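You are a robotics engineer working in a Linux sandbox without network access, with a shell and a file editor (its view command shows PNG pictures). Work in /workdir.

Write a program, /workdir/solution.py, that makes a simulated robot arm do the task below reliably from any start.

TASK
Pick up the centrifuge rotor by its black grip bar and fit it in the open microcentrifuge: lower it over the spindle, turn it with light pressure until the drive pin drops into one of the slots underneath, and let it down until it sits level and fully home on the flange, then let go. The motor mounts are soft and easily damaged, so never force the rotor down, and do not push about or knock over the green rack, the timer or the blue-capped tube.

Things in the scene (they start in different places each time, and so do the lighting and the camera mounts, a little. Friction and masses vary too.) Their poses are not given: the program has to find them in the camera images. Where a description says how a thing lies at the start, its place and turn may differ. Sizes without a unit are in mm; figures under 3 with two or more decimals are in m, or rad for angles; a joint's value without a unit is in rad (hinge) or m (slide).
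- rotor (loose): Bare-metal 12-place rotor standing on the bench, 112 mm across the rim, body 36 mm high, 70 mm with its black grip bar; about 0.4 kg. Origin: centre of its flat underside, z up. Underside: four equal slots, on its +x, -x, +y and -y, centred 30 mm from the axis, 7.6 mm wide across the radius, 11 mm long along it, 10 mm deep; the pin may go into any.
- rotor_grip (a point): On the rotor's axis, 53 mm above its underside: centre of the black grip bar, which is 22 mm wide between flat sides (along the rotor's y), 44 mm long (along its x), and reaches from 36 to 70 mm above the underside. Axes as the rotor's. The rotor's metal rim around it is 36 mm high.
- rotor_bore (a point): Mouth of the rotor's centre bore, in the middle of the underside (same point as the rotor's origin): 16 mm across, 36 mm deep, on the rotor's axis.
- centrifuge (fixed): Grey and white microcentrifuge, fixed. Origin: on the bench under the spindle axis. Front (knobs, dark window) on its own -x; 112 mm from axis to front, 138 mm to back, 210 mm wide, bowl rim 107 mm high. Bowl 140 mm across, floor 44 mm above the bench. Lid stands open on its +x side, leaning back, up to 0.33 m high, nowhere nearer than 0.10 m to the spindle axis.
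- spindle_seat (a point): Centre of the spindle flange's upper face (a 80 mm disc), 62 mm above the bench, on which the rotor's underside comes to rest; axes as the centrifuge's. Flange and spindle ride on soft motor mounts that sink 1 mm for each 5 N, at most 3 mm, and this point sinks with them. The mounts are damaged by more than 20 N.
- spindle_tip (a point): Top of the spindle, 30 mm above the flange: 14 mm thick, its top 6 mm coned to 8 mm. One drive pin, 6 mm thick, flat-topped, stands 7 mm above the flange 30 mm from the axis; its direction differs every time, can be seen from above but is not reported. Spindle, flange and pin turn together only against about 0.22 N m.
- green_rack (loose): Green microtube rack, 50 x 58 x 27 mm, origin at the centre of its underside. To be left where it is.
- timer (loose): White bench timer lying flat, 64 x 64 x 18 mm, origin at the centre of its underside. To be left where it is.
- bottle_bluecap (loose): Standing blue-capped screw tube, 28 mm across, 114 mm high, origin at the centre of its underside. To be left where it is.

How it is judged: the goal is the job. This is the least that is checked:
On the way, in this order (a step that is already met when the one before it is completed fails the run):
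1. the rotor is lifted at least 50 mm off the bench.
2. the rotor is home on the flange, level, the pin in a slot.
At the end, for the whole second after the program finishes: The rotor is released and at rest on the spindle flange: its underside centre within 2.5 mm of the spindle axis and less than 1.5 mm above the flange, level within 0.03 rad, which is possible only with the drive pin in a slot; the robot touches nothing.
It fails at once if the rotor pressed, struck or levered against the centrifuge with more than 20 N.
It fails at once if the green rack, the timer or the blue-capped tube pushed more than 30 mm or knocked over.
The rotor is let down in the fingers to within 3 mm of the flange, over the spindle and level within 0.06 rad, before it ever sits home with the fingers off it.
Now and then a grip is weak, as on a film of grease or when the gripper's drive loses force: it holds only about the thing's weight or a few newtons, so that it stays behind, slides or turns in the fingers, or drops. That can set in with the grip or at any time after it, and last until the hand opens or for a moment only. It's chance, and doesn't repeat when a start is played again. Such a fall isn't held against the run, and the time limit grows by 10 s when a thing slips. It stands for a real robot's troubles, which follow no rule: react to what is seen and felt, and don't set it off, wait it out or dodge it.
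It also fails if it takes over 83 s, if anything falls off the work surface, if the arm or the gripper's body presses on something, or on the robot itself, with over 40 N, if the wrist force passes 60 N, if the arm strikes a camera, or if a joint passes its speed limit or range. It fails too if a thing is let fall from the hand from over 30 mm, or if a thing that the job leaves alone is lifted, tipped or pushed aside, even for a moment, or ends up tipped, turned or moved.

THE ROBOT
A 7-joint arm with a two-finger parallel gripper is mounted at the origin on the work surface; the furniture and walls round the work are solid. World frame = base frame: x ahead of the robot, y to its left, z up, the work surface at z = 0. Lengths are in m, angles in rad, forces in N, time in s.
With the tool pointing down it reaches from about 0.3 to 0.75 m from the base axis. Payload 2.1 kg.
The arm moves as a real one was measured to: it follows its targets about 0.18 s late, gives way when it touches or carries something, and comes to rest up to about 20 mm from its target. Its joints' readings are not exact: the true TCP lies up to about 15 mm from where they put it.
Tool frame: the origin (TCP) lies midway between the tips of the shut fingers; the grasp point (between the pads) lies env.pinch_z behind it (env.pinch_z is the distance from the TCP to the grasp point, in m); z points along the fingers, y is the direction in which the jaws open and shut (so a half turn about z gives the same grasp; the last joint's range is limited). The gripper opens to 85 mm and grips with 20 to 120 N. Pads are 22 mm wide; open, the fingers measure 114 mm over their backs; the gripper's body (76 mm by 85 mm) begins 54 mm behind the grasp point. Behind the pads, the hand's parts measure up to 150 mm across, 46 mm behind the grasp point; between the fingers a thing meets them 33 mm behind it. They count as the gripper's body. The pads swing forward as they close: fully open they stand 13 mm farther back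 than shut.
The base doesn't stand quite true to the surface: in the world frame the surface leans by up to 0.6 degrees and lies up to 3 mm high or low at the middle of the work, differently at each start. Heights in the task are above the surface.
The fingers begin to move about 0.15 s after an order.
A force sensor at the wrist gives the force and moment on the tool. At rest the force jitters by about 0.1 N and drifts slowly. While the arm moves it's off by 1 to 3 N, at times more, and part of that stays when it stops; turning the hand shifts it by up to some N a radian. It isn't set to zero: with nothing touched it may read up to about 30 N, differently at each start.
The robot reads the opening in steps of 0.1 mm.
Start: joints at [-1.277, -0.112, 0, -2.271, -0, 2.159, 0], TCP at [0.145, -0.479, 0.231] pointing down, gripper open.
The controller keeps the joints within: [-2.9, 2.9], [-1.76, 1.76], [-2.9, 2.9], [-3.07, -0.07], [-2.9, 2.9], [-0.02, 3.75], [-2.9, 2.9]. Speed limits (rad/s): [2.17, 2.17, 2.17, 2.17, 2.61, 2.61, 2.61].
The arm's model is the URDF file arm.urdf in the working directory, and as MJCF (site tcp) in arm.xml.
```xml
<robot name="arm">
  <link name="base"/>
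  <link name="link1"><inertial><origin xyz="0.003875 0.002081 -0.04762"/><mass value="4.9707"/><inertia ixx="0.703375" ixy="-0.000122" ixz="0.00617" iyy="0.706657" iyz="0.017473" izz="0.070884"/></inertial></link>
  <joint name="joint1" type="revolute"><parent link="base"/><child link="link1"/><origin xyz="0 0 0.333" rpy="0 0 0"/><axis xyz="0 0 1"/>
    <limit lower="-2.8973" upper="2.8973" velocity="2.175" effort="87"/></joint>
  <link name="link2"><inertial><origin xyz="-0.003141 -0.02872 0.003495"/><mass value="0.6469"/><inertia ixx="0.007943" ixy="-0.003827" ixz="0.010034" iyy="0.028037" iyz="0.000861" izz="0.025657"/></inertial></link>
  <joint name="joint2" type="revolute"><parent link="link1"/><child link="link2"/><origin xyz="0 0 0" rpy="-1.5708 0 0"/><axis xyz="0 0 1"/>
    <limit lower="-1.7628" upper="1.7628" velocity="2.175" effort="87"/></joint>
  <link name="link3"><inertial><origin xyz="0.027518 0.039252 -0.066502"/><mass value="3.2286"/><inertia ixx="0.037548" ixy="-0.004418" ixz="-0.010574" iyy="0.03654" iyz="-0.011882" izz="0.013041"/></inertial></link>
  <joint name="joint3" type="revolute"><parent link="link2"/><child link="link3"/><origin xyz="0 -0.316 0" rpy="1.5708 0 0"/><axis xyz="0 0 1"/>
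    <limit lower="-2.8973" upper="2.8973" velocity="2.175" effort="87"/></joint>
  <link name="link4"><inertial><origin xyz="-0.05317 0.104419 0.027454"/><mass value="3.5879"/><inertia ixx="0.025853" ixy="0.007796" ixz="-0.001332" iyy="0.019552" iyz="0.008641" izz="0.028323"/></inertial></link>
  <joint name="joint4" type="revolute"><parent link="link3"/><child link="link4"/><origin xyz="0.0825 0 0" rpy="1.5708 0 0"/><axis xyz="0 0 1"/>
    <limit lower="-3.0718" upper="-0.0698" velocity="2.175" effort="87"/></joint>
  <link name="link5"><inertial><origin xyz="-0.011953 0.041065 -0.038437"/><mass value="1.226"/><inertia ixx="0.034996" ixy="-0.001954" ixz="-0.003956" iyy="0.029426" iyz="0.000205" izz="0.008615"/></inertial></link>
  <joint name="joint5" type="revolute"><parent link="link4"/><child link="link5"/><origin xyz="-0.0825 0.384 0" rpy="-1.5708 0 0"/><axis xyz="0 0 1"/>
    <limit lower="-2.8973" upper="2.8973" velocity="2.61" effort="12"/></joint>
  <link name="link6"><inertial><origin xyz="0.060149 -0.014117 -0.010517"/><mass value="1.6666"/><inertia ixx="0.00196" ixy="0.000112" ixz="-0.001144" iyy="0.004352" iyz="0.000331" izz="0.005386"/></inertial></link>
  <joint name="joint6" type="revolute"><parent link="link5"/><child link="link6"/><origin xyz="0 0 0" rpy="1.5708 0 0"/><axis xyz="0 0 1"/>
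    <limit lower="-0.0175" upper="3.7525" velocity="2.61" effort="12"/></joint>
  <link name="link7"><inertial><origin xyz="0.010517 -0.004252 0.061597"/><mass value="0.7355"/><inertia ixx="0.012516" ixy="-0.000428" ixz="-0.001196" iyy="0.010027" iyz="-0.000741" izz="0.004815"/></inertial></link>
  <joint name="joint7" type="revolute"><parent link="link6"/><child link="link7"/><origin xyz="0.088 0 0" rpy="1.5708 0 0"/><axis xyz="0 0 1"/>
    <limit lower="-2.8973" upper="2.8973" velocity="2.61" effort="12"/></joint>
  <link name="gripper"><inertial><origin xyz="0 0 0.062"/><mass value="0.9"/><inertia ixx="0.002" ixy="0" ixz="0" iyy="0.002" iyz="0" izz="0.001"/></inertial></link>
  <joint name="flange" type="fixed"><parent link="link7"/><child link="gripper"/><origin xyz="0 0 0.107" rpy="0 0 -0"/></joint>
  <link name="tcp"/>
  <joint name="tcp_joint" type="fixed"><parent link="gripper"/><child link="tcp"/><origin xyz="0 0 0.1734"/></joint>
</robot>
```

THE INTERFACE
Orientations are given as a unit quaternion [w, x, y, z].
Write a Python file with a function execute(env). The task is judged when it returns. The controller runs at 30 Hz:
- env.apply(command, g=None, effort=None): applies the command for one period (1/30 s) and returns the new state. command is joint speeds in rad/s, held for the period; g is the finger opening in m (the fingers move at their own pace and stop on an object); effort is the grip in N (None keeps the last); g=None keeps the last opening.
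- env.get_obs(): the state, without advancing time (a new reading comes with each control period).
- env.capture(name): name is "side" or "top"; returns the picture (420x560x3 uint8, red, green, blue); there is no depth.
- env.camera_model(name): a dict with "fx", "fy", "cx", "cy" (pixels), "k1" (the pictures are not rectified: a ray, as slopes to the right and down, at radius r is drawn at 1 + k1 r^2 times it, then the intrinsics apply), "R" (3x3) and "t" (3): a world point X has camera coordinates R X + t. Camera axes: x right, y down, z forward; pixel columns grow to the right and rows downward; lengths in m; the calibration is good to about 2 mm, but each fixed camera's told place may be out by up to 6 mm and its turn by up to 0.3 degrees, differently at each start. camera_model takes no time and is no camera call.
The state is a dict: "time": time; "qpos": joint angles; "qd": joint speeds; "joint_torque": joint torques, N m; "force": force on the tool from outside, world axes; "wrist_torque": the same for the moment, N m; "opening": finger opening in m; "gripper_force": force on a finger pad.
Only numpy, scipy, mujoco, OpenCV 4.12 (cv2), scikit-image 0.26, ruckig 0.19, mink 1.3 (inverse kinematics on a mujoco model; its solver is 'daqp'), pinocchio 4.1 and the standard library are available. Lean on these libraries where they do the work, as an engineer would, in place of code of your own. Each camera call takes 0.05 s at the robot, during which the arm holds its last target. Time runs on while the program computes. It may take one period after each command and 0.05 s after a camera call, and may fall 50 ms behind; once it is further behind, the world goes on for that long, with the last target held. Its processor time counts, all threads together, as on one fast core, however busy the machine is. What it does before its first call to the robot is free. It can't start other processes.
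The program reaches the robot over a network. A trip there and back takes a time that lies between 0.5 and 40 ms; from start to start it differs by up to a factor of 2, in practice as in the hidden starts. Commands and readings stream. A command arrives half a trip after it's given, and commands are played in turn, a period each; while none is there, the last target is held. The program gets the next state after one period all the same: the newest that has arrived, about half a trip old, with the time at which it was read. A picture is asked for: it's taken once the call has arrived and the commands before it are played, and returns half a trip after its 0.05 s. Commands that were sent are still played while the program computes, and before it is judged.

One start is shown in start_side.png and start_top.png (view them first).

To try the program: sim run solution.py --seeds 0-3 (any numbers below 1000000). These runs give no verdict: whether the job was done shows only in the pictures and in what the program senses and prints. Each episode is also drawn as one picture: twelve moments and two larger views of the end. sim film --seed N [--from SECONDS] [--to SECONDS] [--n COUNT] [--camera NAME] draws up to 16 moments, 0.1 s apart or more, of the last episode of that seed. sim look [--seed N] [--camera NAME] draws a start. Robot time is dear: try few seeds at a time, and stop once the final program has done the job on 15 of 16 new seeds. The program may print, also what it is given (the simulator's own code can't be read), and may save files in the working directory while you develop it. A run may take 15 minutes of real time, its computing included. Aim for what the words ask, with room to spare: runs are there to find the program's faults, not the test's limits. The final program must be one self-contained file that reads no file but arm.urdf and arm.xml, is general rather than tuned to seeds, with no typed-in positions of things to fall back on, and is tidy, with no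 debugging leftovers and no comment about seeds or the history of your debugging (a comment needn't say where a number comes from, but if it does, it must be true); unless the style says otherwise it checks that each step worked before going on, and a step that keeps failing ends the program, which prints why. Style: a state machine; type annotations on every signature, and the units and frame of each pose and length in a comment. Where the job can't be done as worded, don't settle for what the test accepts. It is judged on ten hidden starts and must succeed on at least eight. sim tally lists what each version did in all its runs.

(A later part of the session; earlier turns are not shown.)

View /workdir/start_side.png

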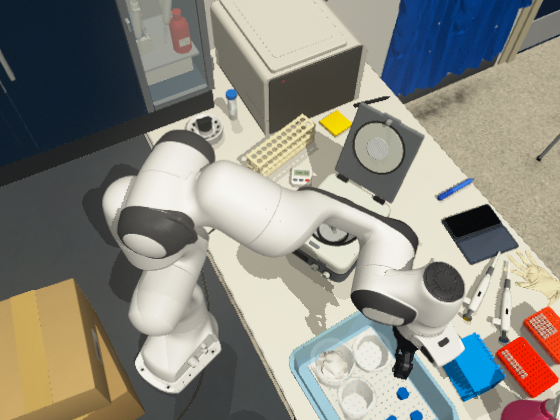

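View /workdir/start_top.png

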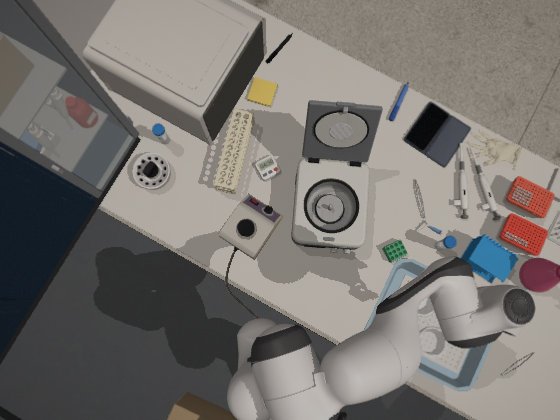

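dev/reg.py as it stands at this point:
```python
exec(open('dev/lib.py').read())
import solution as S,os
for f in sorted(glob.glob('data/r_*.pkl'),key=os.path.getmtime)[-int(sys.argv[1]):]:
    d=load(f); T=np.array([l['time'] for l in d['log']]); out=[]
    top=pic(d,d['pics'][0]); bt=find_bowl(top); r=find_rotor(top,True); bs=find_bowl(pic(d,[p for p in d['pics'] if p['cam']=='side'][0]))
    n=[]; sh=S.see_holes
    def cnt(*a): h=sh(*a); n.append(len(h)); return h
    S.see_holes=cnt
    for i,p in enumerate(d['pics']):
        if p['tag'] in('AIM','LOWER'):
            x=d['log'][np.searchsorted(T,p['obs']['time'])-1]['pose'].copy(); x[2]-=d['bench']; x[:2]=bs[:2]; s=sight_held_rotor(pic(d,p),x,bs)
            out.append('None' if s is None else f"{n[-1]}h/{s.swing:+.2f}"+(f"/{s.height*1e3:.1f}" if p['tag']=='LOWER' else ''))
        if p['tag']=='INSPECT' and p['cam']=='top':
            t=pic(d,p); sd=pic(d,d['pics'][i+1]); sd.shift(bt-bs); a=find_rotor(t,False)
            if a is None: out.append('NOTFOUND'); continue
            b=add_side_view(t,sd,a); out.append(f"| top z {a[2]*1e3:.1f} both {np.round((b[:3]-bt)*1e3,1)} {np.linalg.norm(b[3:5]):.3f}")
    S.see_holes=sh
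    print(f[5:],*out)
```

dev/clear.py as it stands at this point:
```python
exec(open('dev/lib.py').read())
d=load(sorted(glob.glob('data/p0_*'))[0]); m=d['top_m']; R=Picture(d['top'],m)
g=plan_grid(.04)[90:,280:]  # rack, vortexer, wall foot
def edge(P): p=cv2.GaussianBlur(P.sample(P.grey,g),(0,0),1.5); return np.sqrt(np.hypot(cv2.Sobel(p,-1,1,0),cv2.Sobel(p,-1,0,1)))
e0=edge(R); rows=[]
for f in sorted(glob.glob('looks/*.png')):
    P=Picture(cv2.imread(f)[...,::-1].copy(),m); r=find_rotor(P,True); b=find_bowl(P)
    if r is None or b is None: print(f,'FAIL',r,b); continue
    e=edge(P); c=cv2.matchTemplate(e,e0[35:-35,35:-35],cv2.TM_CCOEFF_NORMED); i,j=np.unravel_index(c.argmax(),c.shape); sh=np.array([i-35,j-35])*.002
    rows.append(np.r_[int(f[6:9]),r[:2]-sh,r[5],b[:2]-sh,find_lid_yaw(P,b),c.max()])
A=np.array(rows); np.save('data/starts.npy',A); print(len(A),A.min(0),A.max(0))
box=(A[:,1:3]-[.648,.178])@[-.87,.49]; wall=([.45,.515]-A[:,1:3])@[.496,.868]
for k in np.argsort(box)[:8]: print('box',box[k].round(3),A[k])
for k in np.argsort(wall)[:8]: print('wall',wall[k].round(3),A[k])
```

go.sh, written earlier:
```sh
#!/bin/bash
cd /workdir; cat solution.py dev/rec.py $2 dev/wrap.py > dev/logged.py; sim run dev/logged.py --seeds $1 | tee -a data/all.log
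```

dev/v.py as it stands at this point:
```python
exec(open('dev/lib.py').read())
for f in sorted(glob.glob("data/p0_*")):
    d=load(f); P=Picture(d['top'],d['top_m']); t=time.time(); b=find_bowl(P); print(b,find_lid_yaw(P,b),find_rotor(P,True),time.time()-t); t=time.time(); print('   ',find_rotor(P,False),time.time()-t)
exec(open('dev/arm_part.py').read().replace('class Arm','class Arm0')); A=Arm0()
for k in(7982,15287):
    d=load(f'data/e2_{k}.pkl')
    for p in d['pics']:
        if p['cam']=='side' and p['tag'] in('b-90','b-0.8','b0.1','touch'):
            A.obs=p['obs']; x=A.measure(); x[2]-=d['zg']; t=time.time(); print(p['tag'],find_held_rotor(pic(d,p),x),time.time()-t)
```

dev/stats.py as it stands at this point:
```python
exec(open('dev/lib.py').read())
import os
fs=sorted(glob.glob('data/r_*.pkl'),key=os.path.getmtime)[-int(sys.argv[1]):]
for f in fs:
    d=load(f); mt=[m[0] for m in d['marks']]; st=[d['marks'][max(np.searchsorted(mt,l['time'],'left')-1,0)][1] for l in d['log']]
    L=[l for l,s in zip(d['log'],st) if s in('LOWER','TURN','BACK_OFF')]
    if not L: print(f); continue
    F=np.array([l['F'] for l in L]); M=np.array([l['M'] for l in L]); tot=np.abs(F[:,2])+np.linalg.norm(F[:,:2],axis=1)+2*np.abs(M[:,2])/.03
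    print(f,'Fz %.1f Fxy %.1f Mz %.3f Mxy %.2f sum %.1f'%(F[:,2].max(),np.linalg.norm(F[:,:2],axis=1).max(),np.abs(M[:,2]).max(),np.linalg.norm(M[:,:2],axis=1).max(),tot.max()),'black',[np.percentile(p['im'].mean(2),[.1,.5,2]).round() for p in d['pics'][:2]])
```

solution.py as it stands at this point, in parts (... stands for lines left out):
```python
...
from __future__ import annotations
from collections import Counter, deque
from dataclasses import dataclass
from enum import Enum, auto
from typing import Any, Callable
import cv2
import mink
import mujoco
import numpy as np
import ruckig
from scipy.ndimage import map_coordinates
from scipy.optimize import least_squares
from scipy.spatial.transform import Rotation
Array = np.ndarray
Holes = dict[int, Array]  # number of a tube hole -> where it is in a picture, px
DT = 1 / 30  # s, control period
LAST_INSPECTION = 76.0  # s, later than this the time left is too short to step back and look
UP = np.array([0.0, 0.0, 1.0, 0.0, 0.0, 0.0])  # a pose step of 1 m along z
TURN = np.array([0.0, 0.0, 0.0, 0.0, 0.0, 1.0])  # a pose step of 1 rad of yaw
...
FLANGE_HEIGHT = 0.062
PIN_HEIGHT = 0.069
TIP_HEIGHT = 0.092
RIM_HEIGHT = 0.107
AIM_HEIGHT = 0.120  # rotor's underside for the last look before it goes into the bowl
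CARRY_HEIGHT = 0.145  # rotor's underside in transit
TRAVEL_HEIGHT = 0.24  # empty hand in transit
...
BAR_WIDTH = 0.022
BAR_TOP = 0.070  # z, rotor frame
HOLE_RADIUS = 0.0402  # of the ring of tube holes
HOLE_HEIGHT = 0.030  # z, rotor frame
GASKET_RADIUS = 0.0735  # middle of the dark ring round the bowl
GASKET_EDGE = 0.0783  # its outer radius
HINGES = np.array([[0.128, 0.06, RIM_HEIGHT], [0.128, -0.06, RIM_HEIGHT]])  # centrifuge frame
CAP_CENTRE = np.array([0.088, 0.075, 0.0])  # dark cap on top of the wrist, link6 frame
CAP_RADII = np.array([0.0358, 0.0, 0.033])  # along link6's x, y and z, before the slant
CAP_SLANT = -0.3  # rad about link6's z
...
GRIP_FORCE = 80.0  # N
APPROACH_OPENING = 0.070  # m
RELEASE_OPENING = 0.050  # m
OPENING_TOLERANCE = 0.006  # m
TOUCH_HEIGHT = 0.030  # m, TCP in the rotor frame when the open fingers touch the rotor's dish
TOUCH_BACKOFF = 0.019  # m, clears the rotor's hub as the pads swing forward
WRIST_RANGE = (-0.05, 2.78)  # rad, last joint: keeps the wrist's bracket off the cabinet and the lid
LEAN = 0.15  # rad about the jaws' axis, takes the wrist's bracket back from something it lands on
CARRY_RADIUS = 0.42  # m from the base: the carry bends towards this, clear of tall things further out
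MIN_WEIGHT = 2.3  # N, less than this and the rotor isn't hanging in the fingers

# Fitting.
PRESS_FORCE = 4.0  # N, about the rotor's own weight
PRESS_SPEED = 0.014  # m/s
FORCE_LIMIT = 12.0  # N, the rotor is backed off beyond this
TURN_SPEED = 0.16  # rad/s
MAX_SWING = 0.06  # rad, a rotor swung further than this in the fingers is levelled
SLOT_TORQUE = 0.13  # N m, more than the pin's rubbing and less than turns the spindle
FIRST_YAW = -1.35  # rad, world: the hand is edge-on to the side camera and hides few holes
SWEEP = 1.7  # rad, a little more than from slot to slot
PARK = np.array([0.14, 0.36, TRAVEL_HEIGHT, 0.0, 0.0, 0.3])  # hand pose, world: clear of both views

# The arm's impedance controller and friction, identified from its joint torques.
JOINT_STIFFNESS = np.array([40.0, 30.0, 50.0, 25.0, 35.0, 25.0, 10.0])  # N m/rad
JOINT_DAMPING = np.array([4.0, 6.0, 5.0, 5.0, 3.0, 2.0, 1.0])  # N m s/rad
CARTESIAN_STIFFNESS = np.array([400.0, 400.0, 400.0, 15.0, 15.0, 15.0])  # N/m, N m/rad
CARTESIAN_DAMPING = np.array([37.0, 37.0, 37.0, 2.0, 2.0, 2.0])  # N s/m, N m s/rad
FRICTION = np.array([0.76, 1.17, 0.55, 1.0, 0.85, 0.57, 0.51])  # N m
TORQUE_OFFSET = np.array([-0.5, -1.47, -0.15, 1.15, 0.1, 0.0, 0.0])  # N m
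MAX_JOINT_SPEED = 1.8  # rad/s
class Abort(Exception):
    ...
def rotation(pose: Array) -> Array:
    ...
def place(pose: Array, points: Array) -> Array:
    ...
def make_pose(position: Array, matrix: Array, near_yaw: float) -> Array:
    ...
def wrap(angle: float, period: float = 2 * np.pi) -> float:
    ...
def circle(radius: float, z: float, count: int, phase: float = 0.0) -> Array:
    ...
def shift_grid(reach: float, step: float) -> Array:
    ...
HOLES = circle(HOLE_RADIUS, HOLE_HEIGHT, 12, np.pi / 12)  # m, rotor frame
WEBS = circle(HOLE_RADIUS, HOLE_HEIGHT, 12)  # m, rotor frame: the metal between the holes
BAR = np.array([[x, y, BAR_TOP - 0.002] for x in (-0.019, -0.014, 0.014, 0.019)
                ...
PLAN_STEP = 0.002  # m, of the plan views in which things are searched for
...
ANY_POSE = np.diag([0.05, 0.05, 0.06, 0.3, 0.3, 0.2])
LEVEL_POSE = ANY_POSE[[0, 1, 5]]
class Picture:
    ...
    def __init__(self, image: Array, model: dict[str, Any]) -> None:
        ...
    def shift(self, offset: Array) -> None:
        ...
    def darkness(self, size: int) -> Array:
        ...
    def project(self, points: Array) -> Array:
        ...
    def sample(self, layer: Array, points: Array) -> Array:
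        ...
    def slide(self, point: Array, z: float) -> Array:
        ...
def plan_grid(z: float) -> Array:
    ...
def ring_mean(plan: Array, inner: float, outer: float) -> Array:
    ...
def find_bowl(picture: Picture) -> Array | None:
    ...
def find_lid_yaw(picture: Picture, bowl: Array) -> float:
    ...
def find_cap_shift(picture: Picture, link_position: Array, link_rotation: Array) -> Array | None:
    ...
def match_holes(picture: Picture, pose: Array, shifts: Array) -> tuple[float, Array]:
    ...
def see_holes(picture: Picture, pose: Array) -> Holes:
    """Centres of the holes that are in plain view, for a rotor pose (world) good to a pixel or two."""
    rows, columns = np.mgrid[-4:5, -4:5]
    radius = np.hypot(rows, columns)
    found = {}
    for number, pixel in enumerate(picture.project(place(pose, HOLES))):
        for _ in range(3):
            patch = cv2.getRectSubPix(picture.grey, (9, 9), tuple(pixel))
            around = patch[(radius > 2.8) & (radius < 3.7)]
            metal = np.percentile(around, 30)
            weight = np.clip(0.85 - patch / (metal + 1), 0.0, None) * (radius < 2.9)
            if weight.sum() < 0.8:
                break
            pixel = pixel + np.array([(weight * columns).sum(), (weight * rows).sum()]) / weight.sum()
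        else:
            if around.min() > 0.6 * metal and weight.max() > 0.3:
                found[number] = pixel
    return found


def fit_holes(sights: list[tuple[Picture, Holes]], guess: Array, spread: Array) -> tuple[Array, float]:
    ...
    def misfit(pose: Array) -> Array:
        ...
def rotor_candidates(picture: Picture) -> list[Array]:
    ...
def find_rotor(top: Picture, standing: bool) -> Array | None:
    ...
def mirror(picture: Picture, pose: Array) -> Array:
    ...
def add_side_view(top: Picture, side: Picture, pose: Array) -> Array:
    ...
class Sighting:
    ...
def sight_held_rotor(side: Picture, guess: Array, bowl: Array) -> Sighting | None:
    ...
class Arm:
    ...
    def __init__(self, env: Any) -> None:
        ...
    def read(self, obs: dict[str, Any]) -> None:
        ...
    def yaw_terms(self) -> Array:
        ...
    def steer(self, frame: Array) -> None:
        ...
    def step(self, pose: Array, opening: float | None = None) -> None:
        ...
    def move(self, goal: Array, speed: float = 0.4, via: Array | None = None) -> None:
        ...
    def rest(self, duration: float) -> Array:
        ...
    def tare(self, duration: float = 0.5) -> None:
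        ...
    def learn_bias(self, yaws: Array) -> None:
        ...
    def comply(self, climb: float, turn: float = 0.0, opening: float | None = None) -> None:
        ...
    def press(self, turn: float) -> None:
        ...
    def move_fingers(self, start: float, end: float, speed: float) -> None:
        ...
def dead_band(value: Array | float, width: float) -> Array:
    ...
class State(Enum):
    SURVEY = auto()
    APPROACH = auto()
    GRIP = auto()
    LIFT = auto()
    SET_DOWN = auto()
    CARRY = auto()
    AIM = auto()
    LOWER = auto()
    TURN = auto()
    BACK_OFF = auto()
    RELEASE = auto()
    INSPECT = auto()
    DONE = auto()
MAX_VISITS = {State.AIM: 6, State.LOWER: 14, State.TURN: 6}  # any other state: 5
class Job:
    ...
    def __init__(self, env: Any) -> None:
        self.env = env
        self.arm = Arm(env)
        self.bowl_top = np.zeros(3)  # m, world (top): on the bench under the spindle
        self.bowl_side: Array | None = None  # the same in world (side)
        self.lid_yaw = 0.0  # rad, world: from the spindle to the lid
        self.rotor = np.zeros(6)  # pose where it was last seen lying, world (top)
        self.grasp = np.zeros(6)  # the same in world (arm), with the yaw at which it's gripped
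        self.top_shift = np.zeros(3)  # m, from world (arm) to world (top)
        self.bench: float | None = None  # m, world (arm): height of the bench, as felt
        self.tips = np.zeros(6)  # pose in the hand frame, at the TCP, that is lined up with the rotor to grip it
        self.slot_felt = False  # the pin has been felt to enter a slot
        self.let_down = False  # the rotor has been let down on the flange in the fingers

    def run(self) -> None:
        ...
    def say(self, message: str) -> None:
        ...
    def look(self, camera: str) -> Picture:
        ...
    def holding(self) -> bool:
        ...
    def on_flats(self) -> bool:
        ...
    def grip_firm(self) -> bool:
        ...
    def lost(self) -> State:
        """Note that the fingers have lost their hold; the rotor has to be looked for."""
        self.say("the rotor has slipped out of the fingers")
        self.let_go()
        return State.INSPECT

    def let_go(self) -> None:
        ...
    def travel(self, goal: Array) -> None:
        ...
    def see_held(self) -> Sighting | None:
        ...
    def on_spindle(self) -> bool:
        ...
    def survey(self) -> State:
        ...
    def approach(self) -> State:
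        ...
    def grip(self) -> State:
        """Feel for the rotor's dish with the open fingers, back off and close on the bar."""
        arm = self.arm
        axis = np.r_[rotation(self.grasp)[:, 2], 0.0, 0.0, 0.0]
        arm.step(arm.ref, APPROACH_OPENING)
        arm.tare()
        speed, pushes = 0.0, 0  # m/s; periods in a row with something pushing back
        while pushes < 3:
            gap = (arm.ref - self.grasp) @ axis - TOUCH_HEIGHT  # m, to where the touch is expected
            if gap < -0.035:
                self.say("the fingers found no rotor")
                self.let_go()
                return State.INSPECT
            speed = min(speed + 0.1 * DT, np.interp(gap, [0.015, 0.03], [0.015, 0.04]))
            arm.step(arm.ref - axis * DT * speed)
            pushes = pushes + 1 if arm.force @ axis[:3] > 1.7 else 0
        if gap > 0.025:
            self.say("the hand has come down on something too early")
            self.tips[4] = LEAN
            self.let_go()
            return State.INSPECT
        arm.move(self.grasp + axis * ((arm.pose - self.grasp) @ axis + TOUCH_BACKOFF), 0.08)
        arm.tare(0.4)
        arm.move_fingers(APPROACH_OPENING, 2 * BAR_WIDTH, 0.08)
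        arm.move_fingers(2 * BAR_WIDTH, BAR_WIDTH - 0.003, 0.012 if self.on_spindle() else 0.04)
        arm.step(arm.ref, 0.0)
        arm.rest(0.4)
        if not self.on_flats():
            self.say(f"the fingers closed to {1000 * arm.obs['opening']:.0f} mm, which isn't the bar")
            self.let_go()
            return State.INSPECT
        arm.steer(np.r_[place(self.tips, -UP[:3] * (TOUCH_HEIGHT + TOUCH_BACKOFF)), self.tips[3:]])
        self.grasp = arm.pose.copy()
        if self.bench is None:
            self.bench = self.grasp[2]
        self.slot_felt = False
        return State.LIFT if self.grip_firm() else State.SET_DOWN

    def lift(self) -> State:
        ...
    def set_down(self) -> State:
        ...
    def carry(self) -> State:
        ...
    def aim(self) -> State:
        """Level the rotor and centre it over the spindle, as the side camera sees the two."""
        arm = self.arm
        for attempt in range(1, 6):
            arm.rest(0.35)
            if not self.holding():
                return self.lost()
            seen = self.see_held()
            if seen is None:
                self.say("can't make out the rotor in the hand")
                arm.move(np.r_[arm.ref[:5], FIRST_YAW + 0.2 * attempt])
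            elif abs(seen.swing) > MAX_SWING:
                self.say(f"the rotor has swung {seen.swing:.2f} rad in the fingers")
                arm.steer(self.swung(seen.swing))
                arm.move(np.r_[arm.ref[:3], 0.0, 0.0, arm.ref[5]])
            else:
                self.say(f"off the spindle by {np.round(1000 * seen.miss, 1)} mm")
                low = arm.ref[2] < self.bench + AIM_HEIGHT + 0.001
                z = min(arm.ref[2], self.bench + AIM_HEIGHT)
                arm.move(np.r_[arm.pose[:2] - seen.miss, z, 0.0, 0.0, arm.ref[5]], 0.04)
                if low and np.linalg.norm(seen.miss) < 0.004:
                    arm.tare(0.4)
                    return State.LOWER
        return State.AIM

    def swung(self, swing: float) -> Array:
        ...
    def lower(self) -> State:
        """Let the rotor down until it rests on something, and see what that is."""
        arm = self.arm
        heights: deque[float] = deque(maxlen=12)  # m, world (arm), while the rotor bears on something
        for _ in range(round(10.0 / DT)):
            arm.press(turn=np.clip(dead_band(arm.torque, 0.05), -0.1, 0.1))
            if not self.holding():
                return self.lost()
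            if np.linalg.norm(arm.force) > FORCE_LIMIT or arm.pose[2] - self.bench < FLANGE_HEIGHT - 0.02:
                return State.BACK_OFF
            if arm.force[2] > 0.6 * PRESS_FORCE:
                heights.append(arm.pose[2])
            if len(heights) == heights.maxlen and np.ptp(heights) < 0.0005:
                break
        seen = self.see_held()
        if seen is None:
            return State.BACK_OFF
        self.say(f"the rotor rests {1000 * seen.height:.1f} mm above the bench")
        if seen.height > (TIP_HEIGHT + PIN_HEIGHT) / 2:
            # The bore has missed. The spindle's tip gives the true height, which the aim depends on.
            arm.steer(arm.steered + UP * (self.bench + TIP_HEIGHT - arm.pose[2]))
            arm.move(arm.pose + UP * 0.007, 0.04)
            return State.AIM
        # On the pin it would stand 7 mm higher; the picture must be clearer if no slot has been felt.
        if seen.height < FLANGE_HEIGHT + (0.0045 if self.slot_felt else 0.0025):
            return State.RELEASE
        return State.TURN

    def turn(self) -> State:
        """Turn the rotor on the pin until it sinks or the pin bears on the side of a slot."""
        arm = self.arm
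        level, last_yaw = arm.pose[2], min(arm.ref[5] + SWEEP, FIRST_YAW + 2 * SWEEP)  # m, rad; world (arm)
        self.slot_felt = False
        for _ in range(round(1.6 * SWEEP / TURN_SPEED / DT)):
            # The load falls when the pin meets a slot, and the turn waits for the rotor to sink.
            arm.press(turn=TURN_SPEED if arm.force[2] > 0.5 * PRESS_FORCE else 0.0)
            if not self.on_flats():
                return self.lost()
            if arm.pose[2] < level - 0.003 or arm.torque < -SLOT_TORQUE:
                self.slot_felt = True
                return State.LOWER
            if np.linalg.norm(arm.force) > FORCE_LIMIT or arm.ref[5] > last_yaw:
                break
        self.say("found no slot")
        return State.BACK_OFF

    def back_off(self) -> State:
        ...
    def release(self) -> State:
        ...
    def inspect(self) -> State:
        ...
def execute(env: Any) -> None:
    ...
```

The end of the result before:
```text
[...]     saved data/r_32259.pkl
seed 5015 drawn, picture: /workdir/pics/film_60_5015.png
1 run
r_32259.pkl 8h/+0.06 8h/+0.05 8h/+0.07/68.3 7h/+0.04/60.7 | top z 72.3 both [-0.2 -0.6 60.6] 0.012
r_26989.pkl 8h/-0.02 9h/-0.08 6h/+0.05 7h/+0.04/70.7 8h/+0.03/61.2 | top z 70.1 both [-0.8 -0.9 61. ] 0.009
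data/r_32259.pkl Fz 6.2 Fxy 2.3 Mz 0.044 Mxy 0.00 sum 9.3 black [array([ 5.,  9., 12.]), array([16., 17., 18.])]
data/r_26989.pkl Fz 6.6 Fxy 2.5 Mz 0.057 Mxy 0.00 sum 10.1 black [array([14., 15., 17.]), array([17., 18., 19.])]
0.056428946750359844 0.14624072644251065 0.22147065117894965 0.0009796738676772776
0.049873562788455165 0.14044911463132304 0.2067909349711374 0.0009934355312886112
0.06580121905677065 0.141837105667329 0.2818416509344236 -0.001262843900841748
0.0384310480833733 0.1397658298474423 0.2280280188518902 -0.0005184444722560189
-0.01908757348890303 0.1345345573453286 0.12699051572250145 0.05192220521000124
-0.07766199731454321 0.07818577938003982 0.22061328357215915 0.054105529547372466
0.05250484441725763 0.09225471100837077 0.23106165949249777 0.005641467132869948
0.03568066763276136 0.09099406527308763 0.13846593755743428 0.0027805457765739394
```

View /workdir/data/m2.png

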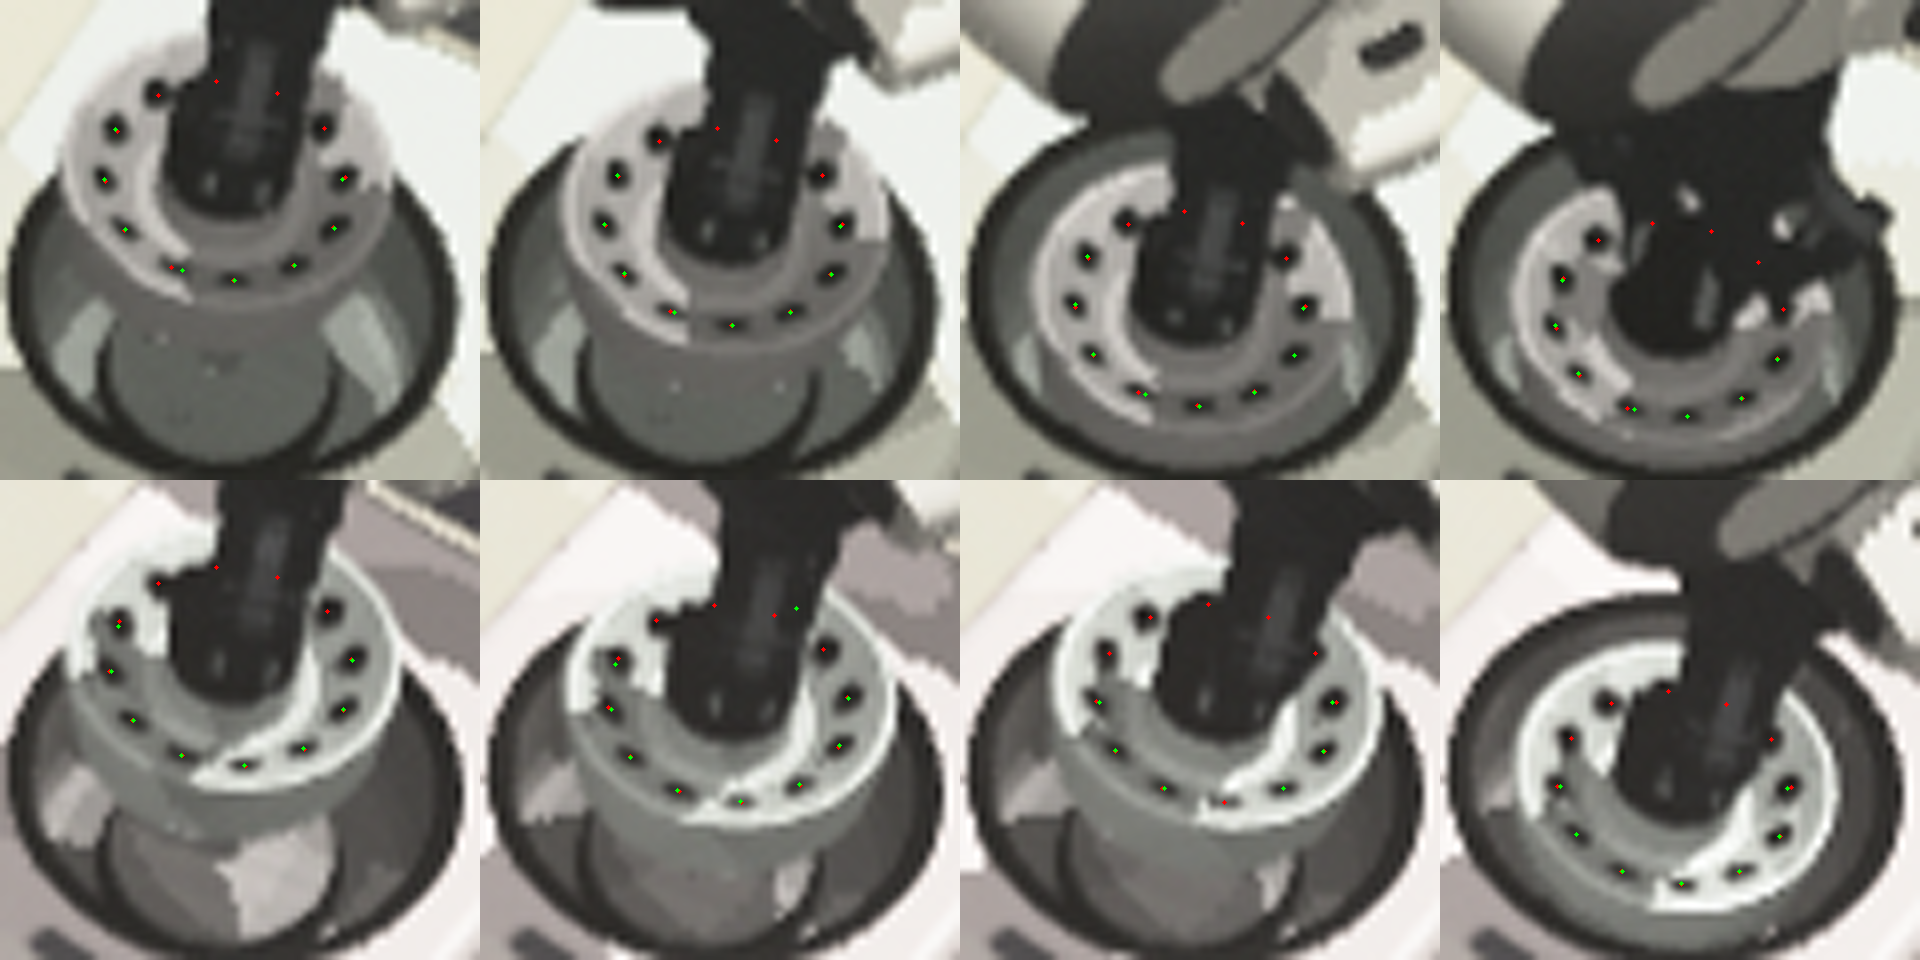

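```bash
cd /workdir; cat > dev/tune.py <<'E'
exec(open('dev/lib.py').read())
import solution as S, inspect, itertools
V=[]
for f in sorted(glob.glob('data/r_*.pkl')):
    if any(k in f for k in('23296','37456','44643','53381','24623','50002')): continue
    d=load(f); T=np.array([l['time'] for l in d['log']]); ps=[p for p in d['pics'] if p['tag'] in('AIM','LOWER')][:2 if '26989' in f else 5]
    for p in ps:
        P=pic(d,p); x=d['log'][np.searchsorted(T,p['obs']['time'])-1]['pose'].copy(); x[2]-=d['bench']; x[:2]=d['bowl_side'][:2]
        m=max([match_holes(P,x+TURN*k,shift_grid(.036,.002)) for k in np.arange(-3,4)*.08],key=lambda m:m[0]); V.append((P,x,d['bowl_side'],m,x[5]<-1.1,f))
sh=inspect.getsource(S.see_holes); fh=inspect.getsource(S.fit_holes)
def ev(a):
    pct,top,loss,far=a
    exec(sh.replace('around, 30',f'around, {pct}').replace('0.85 -',f'{top} -').replace('< 0.8:',f'< {0.8*(top-.4)/.45}:').replace('> 0.3:',f'> {top-.55}:').replace('for number, pixel in enumerate(picture.project(place(pose, HOLES))):','for number, p0 in enumerate(picture.project(place(pose, HOLES))):\n        pixel=p0').replace('if around.min()',f'if np.linalg.norm(pixel-p0)<{far} and around.min()'),S.__dict__)
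    exec(fh.replace('soft_l1',loss),S.__dict__); r=[];r2=[];none=0
    for P,x,b,m,first,f in V:
        S.match_holes=lambda *k:m; s=S.sight_held_rotor(P,x,b)
        if s is None: none+=1
        else: (r if first else r2).append(s.swing)
    return a,none,len(r),np.mean(r).round(3),np.std(r).round(4),np.sort(np.abs(r))[-3:].round(3),np.std(r2).round(3)
from multiprocessing import Pool
cv2.setNumThreads(0)
for r in Pool(4).map(ev,list(itertools.product((30,10),(.85,.75),('soft_l1','cauchy'),(9,2.)))): print(r)
E
OMP_NUM_THREADS=1 timeout 900 python3 dev/tune.py
```

```text
((30, 0.85, 'soft_l1', 9), 0, 80, np.float64(0.009), np.float64(0.0222), array([0.056, 0.066, 0.078]), np.float64(0.034))
((30, 0.85, 'soft_l1', 2.0), 0, 80, np.float64(0.011), np.float64(0.0193), array([0.05 , 0.056, 0.066]), np.float64(0.034))
((30, 0.85, 'cauchy', 9), 0, 80, np.float64(0.01), np.float64(0.0206), array([0.058, 0.06 , 0.067]), np.float64(0.023))
((30, 0.85, 'cauchy', 2.0), 0, 80, np.float64(0.011), np.float64(0.0206), array([0.058, 0.06 , 0.067]), np.float64(0.023))
((30, 0.75, 'soft_l1', 9), 0, 80, np.float64(0.009), np.float64(0.0198), array([0.047, 0.053, 0.062]), np.float64(0.023))
((30, 0.75, 'soft_l1', 2.0), 0, 80, np.float64(0.01), np.float64(0.0185), array([0.047, 0.053, 0.062]), np.float64(0.021))
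((30, 0.75, 'cauchy', 9), 0, 80, np.float64(0.011), np.float64(0.0192), array([0.054, 0.056, 0.064]), np.float64(0.023))
((30, 0.75, 'cauchy', 2.0), 0, 80, np.float64(0.011), np.float64(0.0191), array([0.054, 0.056, 0.064]), np.float64(0.023))
((10, 0.85, 'soft_l1', 9), 1, 79, np.float64(0.01), np.float64(0.0202), array([0.048, 0.051, 0.054]), np.float64(0.018))
((10, 0.85, 'soft_l1', 2.0), 1, 79, np.float64(0.01), np.float64(0.0202), array([0.048, 0.051, 0.054]), np.float64(0.018))
((10, 0.85, 'cauchy', 9), 1, 79, np.float64(0.011), np.float64(0.0205), array([0.053, 0.058, 0.065]), np.float64(0.018))
((10, 0.85, 'cauchy', 2.0), 1, 79, np.float64(0.011), np.float64(0.0205), array([0.053, 0.058, 0.065]), np.float64(0.018))
((10, 0.75, 'soft_l1', 9), 2, 79, np.float64(0.01), np.float64(0.0192), array([0.048, 0.048, 0.05 ]), np.float64(0.019))
((10, 0.75, 'soft_l1', 2.0), 2, 79, np.float64(0.01), np.float64(0.0192), array([0.048, 0.048, 0.05 ]), np.float64(0.019))
((10, 0.75, 'cauchy', 9), 2, 79, np.float64(0.011), np.float64(0.0201), array([0.049, 0.051, 0.055]), np.float64(0.019))
((10, 0.75, 'cauchy', 2.0), 2, 79, np.float64(0.011), np.float64(0.0201), array([0.049, 0.051, 0.055]), np.float64(0.019))
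```

```bash
cd /workdir; python3 - <<'E'
s=open('solution.py').read()
def rep(a,b):
    global s
    assert s.count(a)==1,(s.count(a),a); s=s.replace(a,b)
rep("for number, pixel in enumerate(picture.project(place(pose, HOLES))):\n","for number, expected in enumerate(picture.project(place(pose, HOLES))):\n        pixel = expected\n")
rep("np.percentile(around, 30)","np.percentile(around, 20)"); rep("0.85 - patch","0.8 - patch"); rep("weight.sum() < 0.8","weight.sum() < 0.6")
rep("if around.min() > 0.6 * metal and weight.max() > 0.3:","if around.min() > 0.6 * metal and weight.max() > 0.25 and np.linalg.norm(pixel - expected) < 2.2:")
rep("MAX_SWING = 0.06  # rad, a rotor swung further than this in the fingers is levelled\n","MAX_SWING = 0.065  # rad, a rotor seen swung further in the fingers is levelled; less may be the picture's error\nMAX_SWING_AFTER_MISHAP = 0.04  # rad, the same once a slip or a failed fit has made a swing likely\n")
rep("        self.slot_felt = False  # the pin has been felt to enter a slot\n","        self.max_swing = MAX_SWING  # rad\n        self.slot_signs = 0  # times the pin has seemed to enter a slot in this try\n")
rep("""            self.bench = self.grasp[2]
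        self.slot_felt = False""","""            self.bench = self.grasp[2]
        self.slot_signs = 0""")
rep("""        self.slot_felt = False
        for _ in""","        for _ in")
rep("self.slot_felt = True","self.slot_signs += 1")
rep("""        self.slot_felt = False
        return State.AIM""","""        self.slot_signs, self.max_swing = 0, MAX_SWING_AFTER_MISHAP
        return State.AIM""")
rep("if self.slot_felt else 0.0025):\n            return State.RELEASE\n        return State.TURN","if self.slot_signs else 0.0025):\n            return State.RELEASE\n        return State.TURN if self.slot_signs < 2 else State.BACK_OFF")
rep("""slipped out of the fingers")
""","""slipped out of the fingers")
        self.max_swing = MAX_SWING_AFTER_MISHAP
""")
a=s.index("        for attempt in range(1, 6):"); b=s.index("            else:\n                self.say(f\"off the")
s=s[:a]+'''        swings: list[float] = []  # rad, as seen since the rotor was last levelled
        for attempt in range(1, 6):
            arm.rest(0.35)
            if not self.holding():
                return self.lost()
            seen = self.see_held()
            if seen is not None:
                swings.append(seen.swing)
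            if seen is None or (len(swings) == 1 and abs(seen.swing) > self.max_swing):
                self.say("turning the rotor for another look")
                arm.move(np.r_[arm.ref[:5], FIRST_YAW + 0.2 * attempt])
            elif abs(np.mean(swings)) > self.max_swing:
                self.say(f"the rotor has swung {np.mean(swings):.2f} rad in the fingers")
                arm.steer(self.swung(np.mean(swings)))
                arm.move(np.r_[arm.ref[:3], 0.0, 0.0, arm.ref[5]])
                swings.clear()
'''+s[b:]
assert 'slot_felt' not in s
open('solution.py','w').write(s)
E
cat > dev/tilt.py <<'E'

def HOOK(job,env):
    aim=job.aim; st={'d':False}
    def a():
        r=aim()
        if r is State.LOWER and not st['d']:
            st['d']=True; A=job.arm; A.steer(job.swung(-.1)); A.move(np.r_[A.ref[:3],0,0,A.ref[5]]); A.tare()
        return r
    job.aim=a
E
python3 dev/reg.py 60 | grep -c -E 'None|NOTFOUND'; python3 dev/reg.py 60 | grep -E 'None|NOTFOUND' | cut -c1-200; python3 dev/clear.py | grep -E 'FAIL|^1[0-9][0-9] '; dev/go.sh 5011 dev/tilt.py | grep -v -E '  (SURVEY|GRIP|LIFT|CARRY)+$'; python3 dev/stats.py 1
```

```text
1
r_34216.pkl NOTFOUND NOTFOUND NOTFOUND NOTFOUND NOTFOUND
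120 [100.       0.3852   0.213   -0.0629   0.3997  -0.3082  -0.3543   0.3135] [219.       0.5907   0.3885   3.0723   0.6762  -0.1337   0.3023   0.7999]
seed 5011: ran (67.98 s, 0.66 s of it while the program computed)
  peaks (forces smoothed over 0.04 s; joint_speed as a share of its limit): {'wrist_N': 5.39, 'joint_speed': 0.62}
  printed:
      5.5 s  APPROACH
     18.2 s  weight 3.7 N
     21.4 s  AIM
     21.8 s  off the spindle by [-3.8  9.3] mm
     23.1 s  off the spindle by [ 0.9 -0.1] mm
     24.9 s  LOWER
     29.2 s  the rotor rests 69.9 mm above the bench
     29.2 s  TURN
     37.9 s  LOWER
     38.6 s  the rotor rests 69.5 mm above the bench
     38.6 s  TURN
     39.3 s  LOWER
     39.7 s  the rotor rests 69.2 mm above the bench
     39.7 s  BACK_OFF
     43.8 s  AIM
     44.1 s  turning the rotor for another look
     45.3 s  the rotor has swung 0.12 rad in the fingers
     46.6 s  off the spindle by [-0.5  9.7] mm
     47.4 s  off the spindle by [ 0.6 -0.8] mm
     48.0 s  LOWER
     52.5 s  the rotor rests 69.6 mm above the bench
     52.5 s  TURN
     60.0 s  LOWER
     60.9 s  the rotor rests 59.4 mm above the bench
     60.9 s  RELEASE
     62.6 s  INSPECT
     66.3 s  the rotor is 1.5 mm from the spindle, 61.2 mm above the bench and leans 0.011 rad
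     66.3 s  done
    top_shift [0.    0.002 0.   ] bench -0.005722578289057138 lid -0.21295309836086224 bowl [ 0.5494 -0.19    0.    ] [ 0.53949894 -0.18291477  0.        ]
    saved data/r_26989.pkl
seed 5011 drawn, picture: /workdir/pics/film_61_5011.png
1 run
data/r_26989.pkl Fz 5.8 Fxy 3.7 Mz 0.213 Mxy 0.00 sum 20.2 black [array([14., 15., 17.]), array([17., 18., 19.])]
```

```bash
cd /workdir; awk 'length>120{print FNR": "length}' solution.py; python3 - <<'E'
import ast
t=ast.parse(open('solution.py').read())
print([f.name for f in ast.walk(t) if isinstance(f,ast.FunctionDef) and (f.returns is None or any(a.annotation is None and a.arg!='self' for a in f.args.args))])
names=[n.id for n in ast.walk(t) if isinstance(n,ast.Name)]; print([n for n in set(names) if n.isupper() and names.count(n)==1])
E
sim run solution.py --seeds 6000-6007 > data/final_c.txt; grep -v -E '  [A-Z_]+$|printed|weight|off the|drawn' data/final_c.txt
```

```text
[]
['SET_DOWN', 'RELEASE', 'AIM', 'APPROACH', 'CARRY', 'SURVEY', 'INSPECT', 'BACK_OFF', 'LIFT', 'DONE', 'GRIP', 'LOWER']
seed 6000: ran (36.91 s, 0.48 s of it while the program computed)
  peaks (forces smoothed over 0.04 s; joint_speed as a share of its limit): {'wrist_N': 5.97, 'joint_speed': 0.52}
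     27.3 s  the rotor rests 68.8 mm above the bench
     29.7 s  the rotor rests 64.0 mm above the bench
     35.4 s  the rotor is 1.0 mm from the spindle, 61.2 mm above the bench and leans 0.007 rad
     35.4 s  done: the rotor is home on the flange
seed 6001: ran (41.47 s, 0.47 s of it while the program computed)
  peaks (forces smoothed over 0.04 s; joint_speed as a share of its limit): {'wrist_N': 6.37, 'joint_speed': 0.61}
     27.8 s  the rotor rests 68.8 mm above the bench
     34.2 s  the rotor rests 60.9 mm above the bench
     39.9 s  the rotor is 1.2 mm from the spindle, 60.9 mm above the bench and leans 0.001 rad
     39.9 s  done: the rotor is home on the flange
seed 6002: ran (42.43 s, 0.5 s of it while the program computed)
  peaks (forces smoothed over 0.04 s; joint_speed as a share of its limit): {'wrist_N': 6.0, 'joint_speed': 0.62}
     27.9 s  the rotor rests 66.9 mm above the bench
     35.4 s  the rotor rests 61.0 mm above the bench
     40.9 s  the rotor is 1.0 mm from the spindle, 60.3 mm above the bench and leans 0.006 rad
     40.9 s  done: the rotor is home on the flange
seed 6003: ran (38.25 s, 0.49 s of it while the program computed)
  peaks (forces smoothed over 0.04 s; joint_speed as a share of its limit): {'wrist_N': 5.06, 'joint_speed': 0.56}
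     27.8 s  the rotor rests 69.5 mm above the bench
     31.0 s  the rotor rests 62.2 mm above the bench
     36.7 s  the rotor is 1.5 mm from the spindle, 61.0 mm above the bench and leans 0.022 rad
     36.7 s  done: the rotor is home on the flange
seed 6004: ran (42.76 s, 0.49 s of it while the program computed)
  peaks (forces smoothed over 0.04 s; joint_speed as a share of its limit): {'wrist_N': 5.59, 'joint_speed': 0.64}
     27.1 s  the rotor rests 66.5 mm above the bench
     35.8 s  the rotor rests 63.0 mm above the bench
     41.2 s  the rotor is 1.1 mm from the spindle, 60.8 mm above the bench and leans 0.008 rad
     41.2 s  done: the rotor is home on the flange
seed 6005: ran (50.46 s, 0.46 s of it while the program computed)
  peaks (forces smoothed over 0.04 s; joint_speed as a share of its limit): {'wrist_N': 5.17, 'joint_speed': 0.67}
     16.2 s  the grip is poor
     34.2 s  the rotor rests 66.3 mm above the bench
     43.4 s  the rotor rests 63.6 mm above the bench
     48.9 s  the rotor is 0.9 mm from the spindle, 60.6 mm above the bench and leans 0.010 rad
     48.9 s  done: the rotor is home on the flange
seed 6006: ran (38.74 s, 0.47 s of it while the program computed)
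  peaks (forces smoothed over 0.04 s; joint_speed as a share of its limit): {'wrist_N': 5.78, 'joint_speed': 0.55}
     27.4 s  the rotor rests 68.3 mm above the bench
     31.7 s  the rotor rests 62.4 mm above the bench
     37.2 s  the rotor is 1.5 mm from the spindle, 60.5 mm above the bench and leans 0.013 rad
     37.2 s  done: the rotor is home on the flange
seed 6007: ran (40.7 s, 0.5 s of it while the program computed)
  peaks (forces smoothed over 0.04 s; joint_speed as a share of its limit): {'wrist_N': 6.8, 'joint_speed': 0.53}
     27.1 s  the rotor rests 69.4 mm above the bench
     33.5 s  the rotor rests 61.5 mm above the bench
     39.1 s  the rotor is 0.8 mm from the spindle, 61.3 mm above the bench and leans 0.004 rad
     39.1 s  done: the rotor is home on the flange
8 run
```

```bash
cd /workdir; sim run solution.py --seeds 6008-6015 > data/final_d.txt; grep -v -E '  [A-Z_]+$|printed|weight|off the|drawn' data/final_d.txt; sim tally
python3 - <<'E'
import cv2,glob,numpy as np
o=[cv2.imread(glob.glob(f'pics/film_*_{s}.png')[0])[715:975,100:500] for s in range(6000,6016)]
cv2.imwrite('data/m.png',cv2.resize(np.vstack([np.hstack(o[i:i+4]) for i in range(0,16,4)]),None,fx=1.2,fy=1.2))
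E
```

View /workdir/data/m.png

```text
seed 6008: ran (43.65 s, 0.52 s of it while the program computed)
  peaks (forces smoothed over 0.04 s; joint_speed as a share of its limit): {'wrist_N': 5.19, 'joint_speed': 0.54}
     27.2 s  the rotor rests 66.5 mm above the bench
     36.6 s  the rotor rests 62.1 mm above the bench
     42.1 s  the rotor is 0.7 mm from the spindle, 60.9 mm above the bench and leans 0.004 rad
     42.1 s  done: the rotor is home on the flange
seed 6009: ran (43.52 s, 0.53 s of it while the program computed)
  peaks (forces smoothed over 0.04 s; joint_speed as a share of its limit): {'wrist_N': 5.23, 'joint_speed': 0.53}
     27.0 s  the rotor rests 69.0 mm above the bench
     36.6 s  the rotor rests 60.7 mm above the bench
     42.0 s  the rotor is 0.8 mm from the spindle, 60.6 mm above the bench and leans 0.024 rad
     42.0 s  done: the rotor is home on the flange
seed 6010: ran (43.75 s, 0.53 s of it while the program computed)
  peaks (forces smoothed over 0.04 s; joint_speed as a share of its limit): {'wrist_N': 6.21, 'joint_speed': 0.54}
     27.4 s  the rotor rests 70.1 mm above the bench
     36.5 s  the rotor rests 61.8 mm above the bench
     42.2 s  the rotor is 0.8 mm from the spindle, 61.1 mm above the bench and leans 0.014 rad
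     42.2 s  done: the rotor is home on the flange
seed 6011: ran (38.06 s, 0.49 s of it while the program computed)
  peaks (forces smoothed over 0.04 s; joint_speed as a share of its limit): {'wrist_N': 4.88, 'joint_speed': 0.65}
     27.2 s  the rotor rests 66.4 mm above the bench
     31.0 s  the rotor rests 62.1 mm above the bench
     36.5 s  the rotor is 1.0 mm from the spindle, 60.5 mm above the bench and leans 0.007 rad
     36.5 s  done: the rotor is home on the flange
seed 6012: ran (36.13 s, 0.48 s of it while the program computed)
  peaks (forces smoothed over 0.04 s; joint_speed as a share of its limit): {'wrist_N': 5.82, 'joint_speed': 0.63}
     28.9 s  the rotor rests 61.2 mm above the bench
     34.6 s  the rotor is 1.0 mm from the spindle, 61.0 mm above the bench and leans 0.007 rad
     34.6 s  done: the rotor is home on the flange
seed 6013: ran (36.56 s, 0.5 s of it while the program computed)
  peaks (forces smoothed over 0.04 s; joint_speed as a share of its limit): {'wrist_N': 6.37, 'joint_speed': 0.65}
     27.8 s  the rotor rests 69.4 mm above the bench
     29.5 s  the rotor rests 62.2 mm above the bench
     35.0 s  the rotor is 1.0 mm from the spindle, 60.2 mm above the bench and leans 0.003 rad
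     35.0 s  done: the rotor is home on the flange
seed 6014: ran (43.64 s, 0.47 s of it while the program computed)
  peaks (forces smoothed over 0.04 s; joint_speed as a share of its limit): {'wrist_N': 5.85, 'joint_speed': 0.61}
     28.3 s  the rotor rests 66.2 mm above the bench
     36.6 s  the rotor rests 61.1 mm above the bench
     42.1 s  the rotor is 1.7 mm from the spindle, 60.7 mm above the bench and leans 0.022 rad
     42.1 s  done: the rotor is home on the flange
seed 6015: ran (38.6 s, 0.47 s of it while the program computed)
  peaks (forces smoothed over 0.04 s; joint_speed as a share of its limit): {'wrist_N': 4.88, 'joint_speed': 0.63}
     28.2 s  the rotor rests 67.1 mm above the bench
     31.6 s  the rotor rests 60.7 mm above the bench
     37.0 s  the rotor is 0.4 mm from the spindle, 60.8 mm above the bench and leans 0.014 rad
     37.0 s  done: the rotor is home on the flange
8 run
versions 1-9: 29 runs
version 10, dev/drop_21.py: 1 runs, on seeds 21; peak wrist force 7 N, highest fall 35 mm, largest shift of a thing to be left alone 0 mm
version 11, dev/logged.py: 4 runs, on seeds 168,181,192,214; peak wrist force 6 N, highest fall 0 mm, largest shift of a thing to be left alone 0 mm
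version 12, dev/logged.py: 2 runs, on seeds 168,181; peak wrist force 6 N, highest fall 0 mm, largest shift of a thing to be left alone 0 mm
version 13, dev/drop_23.py: 1 runs, on seeds 23; peak wrist force 6 N, highest fall 0 mm, largest shift of a thing to be left alone 0 mm
version 14, dev/drop_24.py: 1 runs, on seeds 24; peak wrist force 6 N, highest fall 96 mm, largest shift of a thing to be left alone 0 mm
version 15, dev/drop_25.py: 1 runs, on seeds 25; peak wrist force 6 N, highest fall 28 mm, largest shift of a thing to be left alone 0 mm
version 16, dev/drop_26.py: 1 runs, on seeds 26; peak wrist force 6 N, highest fall 103 mm, largest shift of a thing to be left alone 0 mm
version 17, dev/logged.py: 2 runs, on seeds 27-28; peak wrist force 6 N, highest fall 1 mm, largest shift of a thing to be left alone 0 mm
version 18, solution.py: 16 runs, on seeds 5000-5015; peak wrist force 8 N, highest fall 0 mm, largest shift of a thing to be left alone 0 mm
version 19, dev/logged.py: 2 runs, on seeds 5011,5015; peak wrist force 6 N, highest fall 0 mm, largest shift of a thing to be left alone 0 mm
version 20, dev/logged.py: 1 runs, on seeds 5011; peak wrist force 5 N, highest fall 0 mm, largest shift of a thing to be left alone 0 mm
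version 21, solution.py as it stands: 16 runs, on seeds 6000-6015; peak wrist force 7 N, highest fall 1 mm, largest shift of a thing to be left alone 0 mm
```

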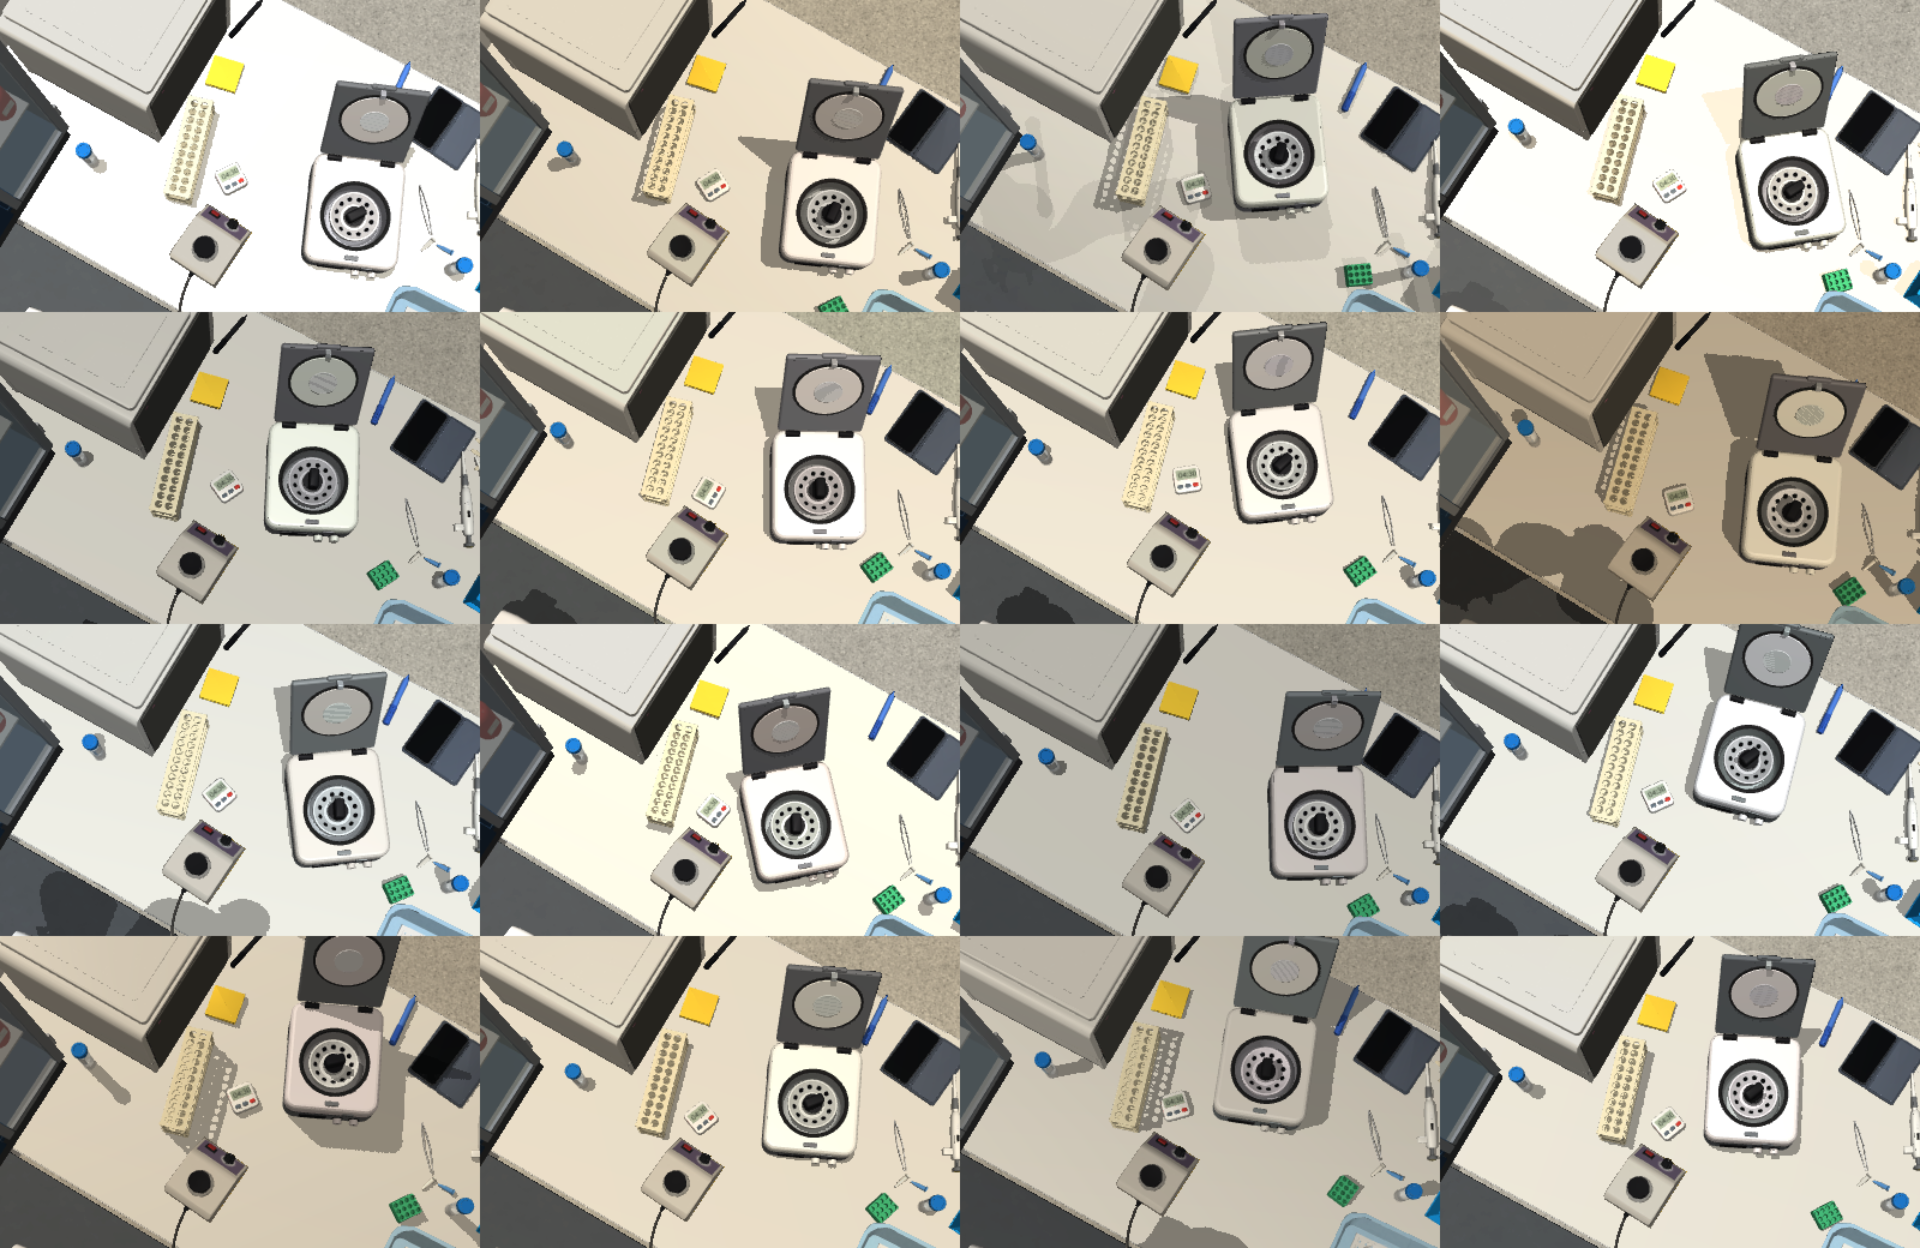

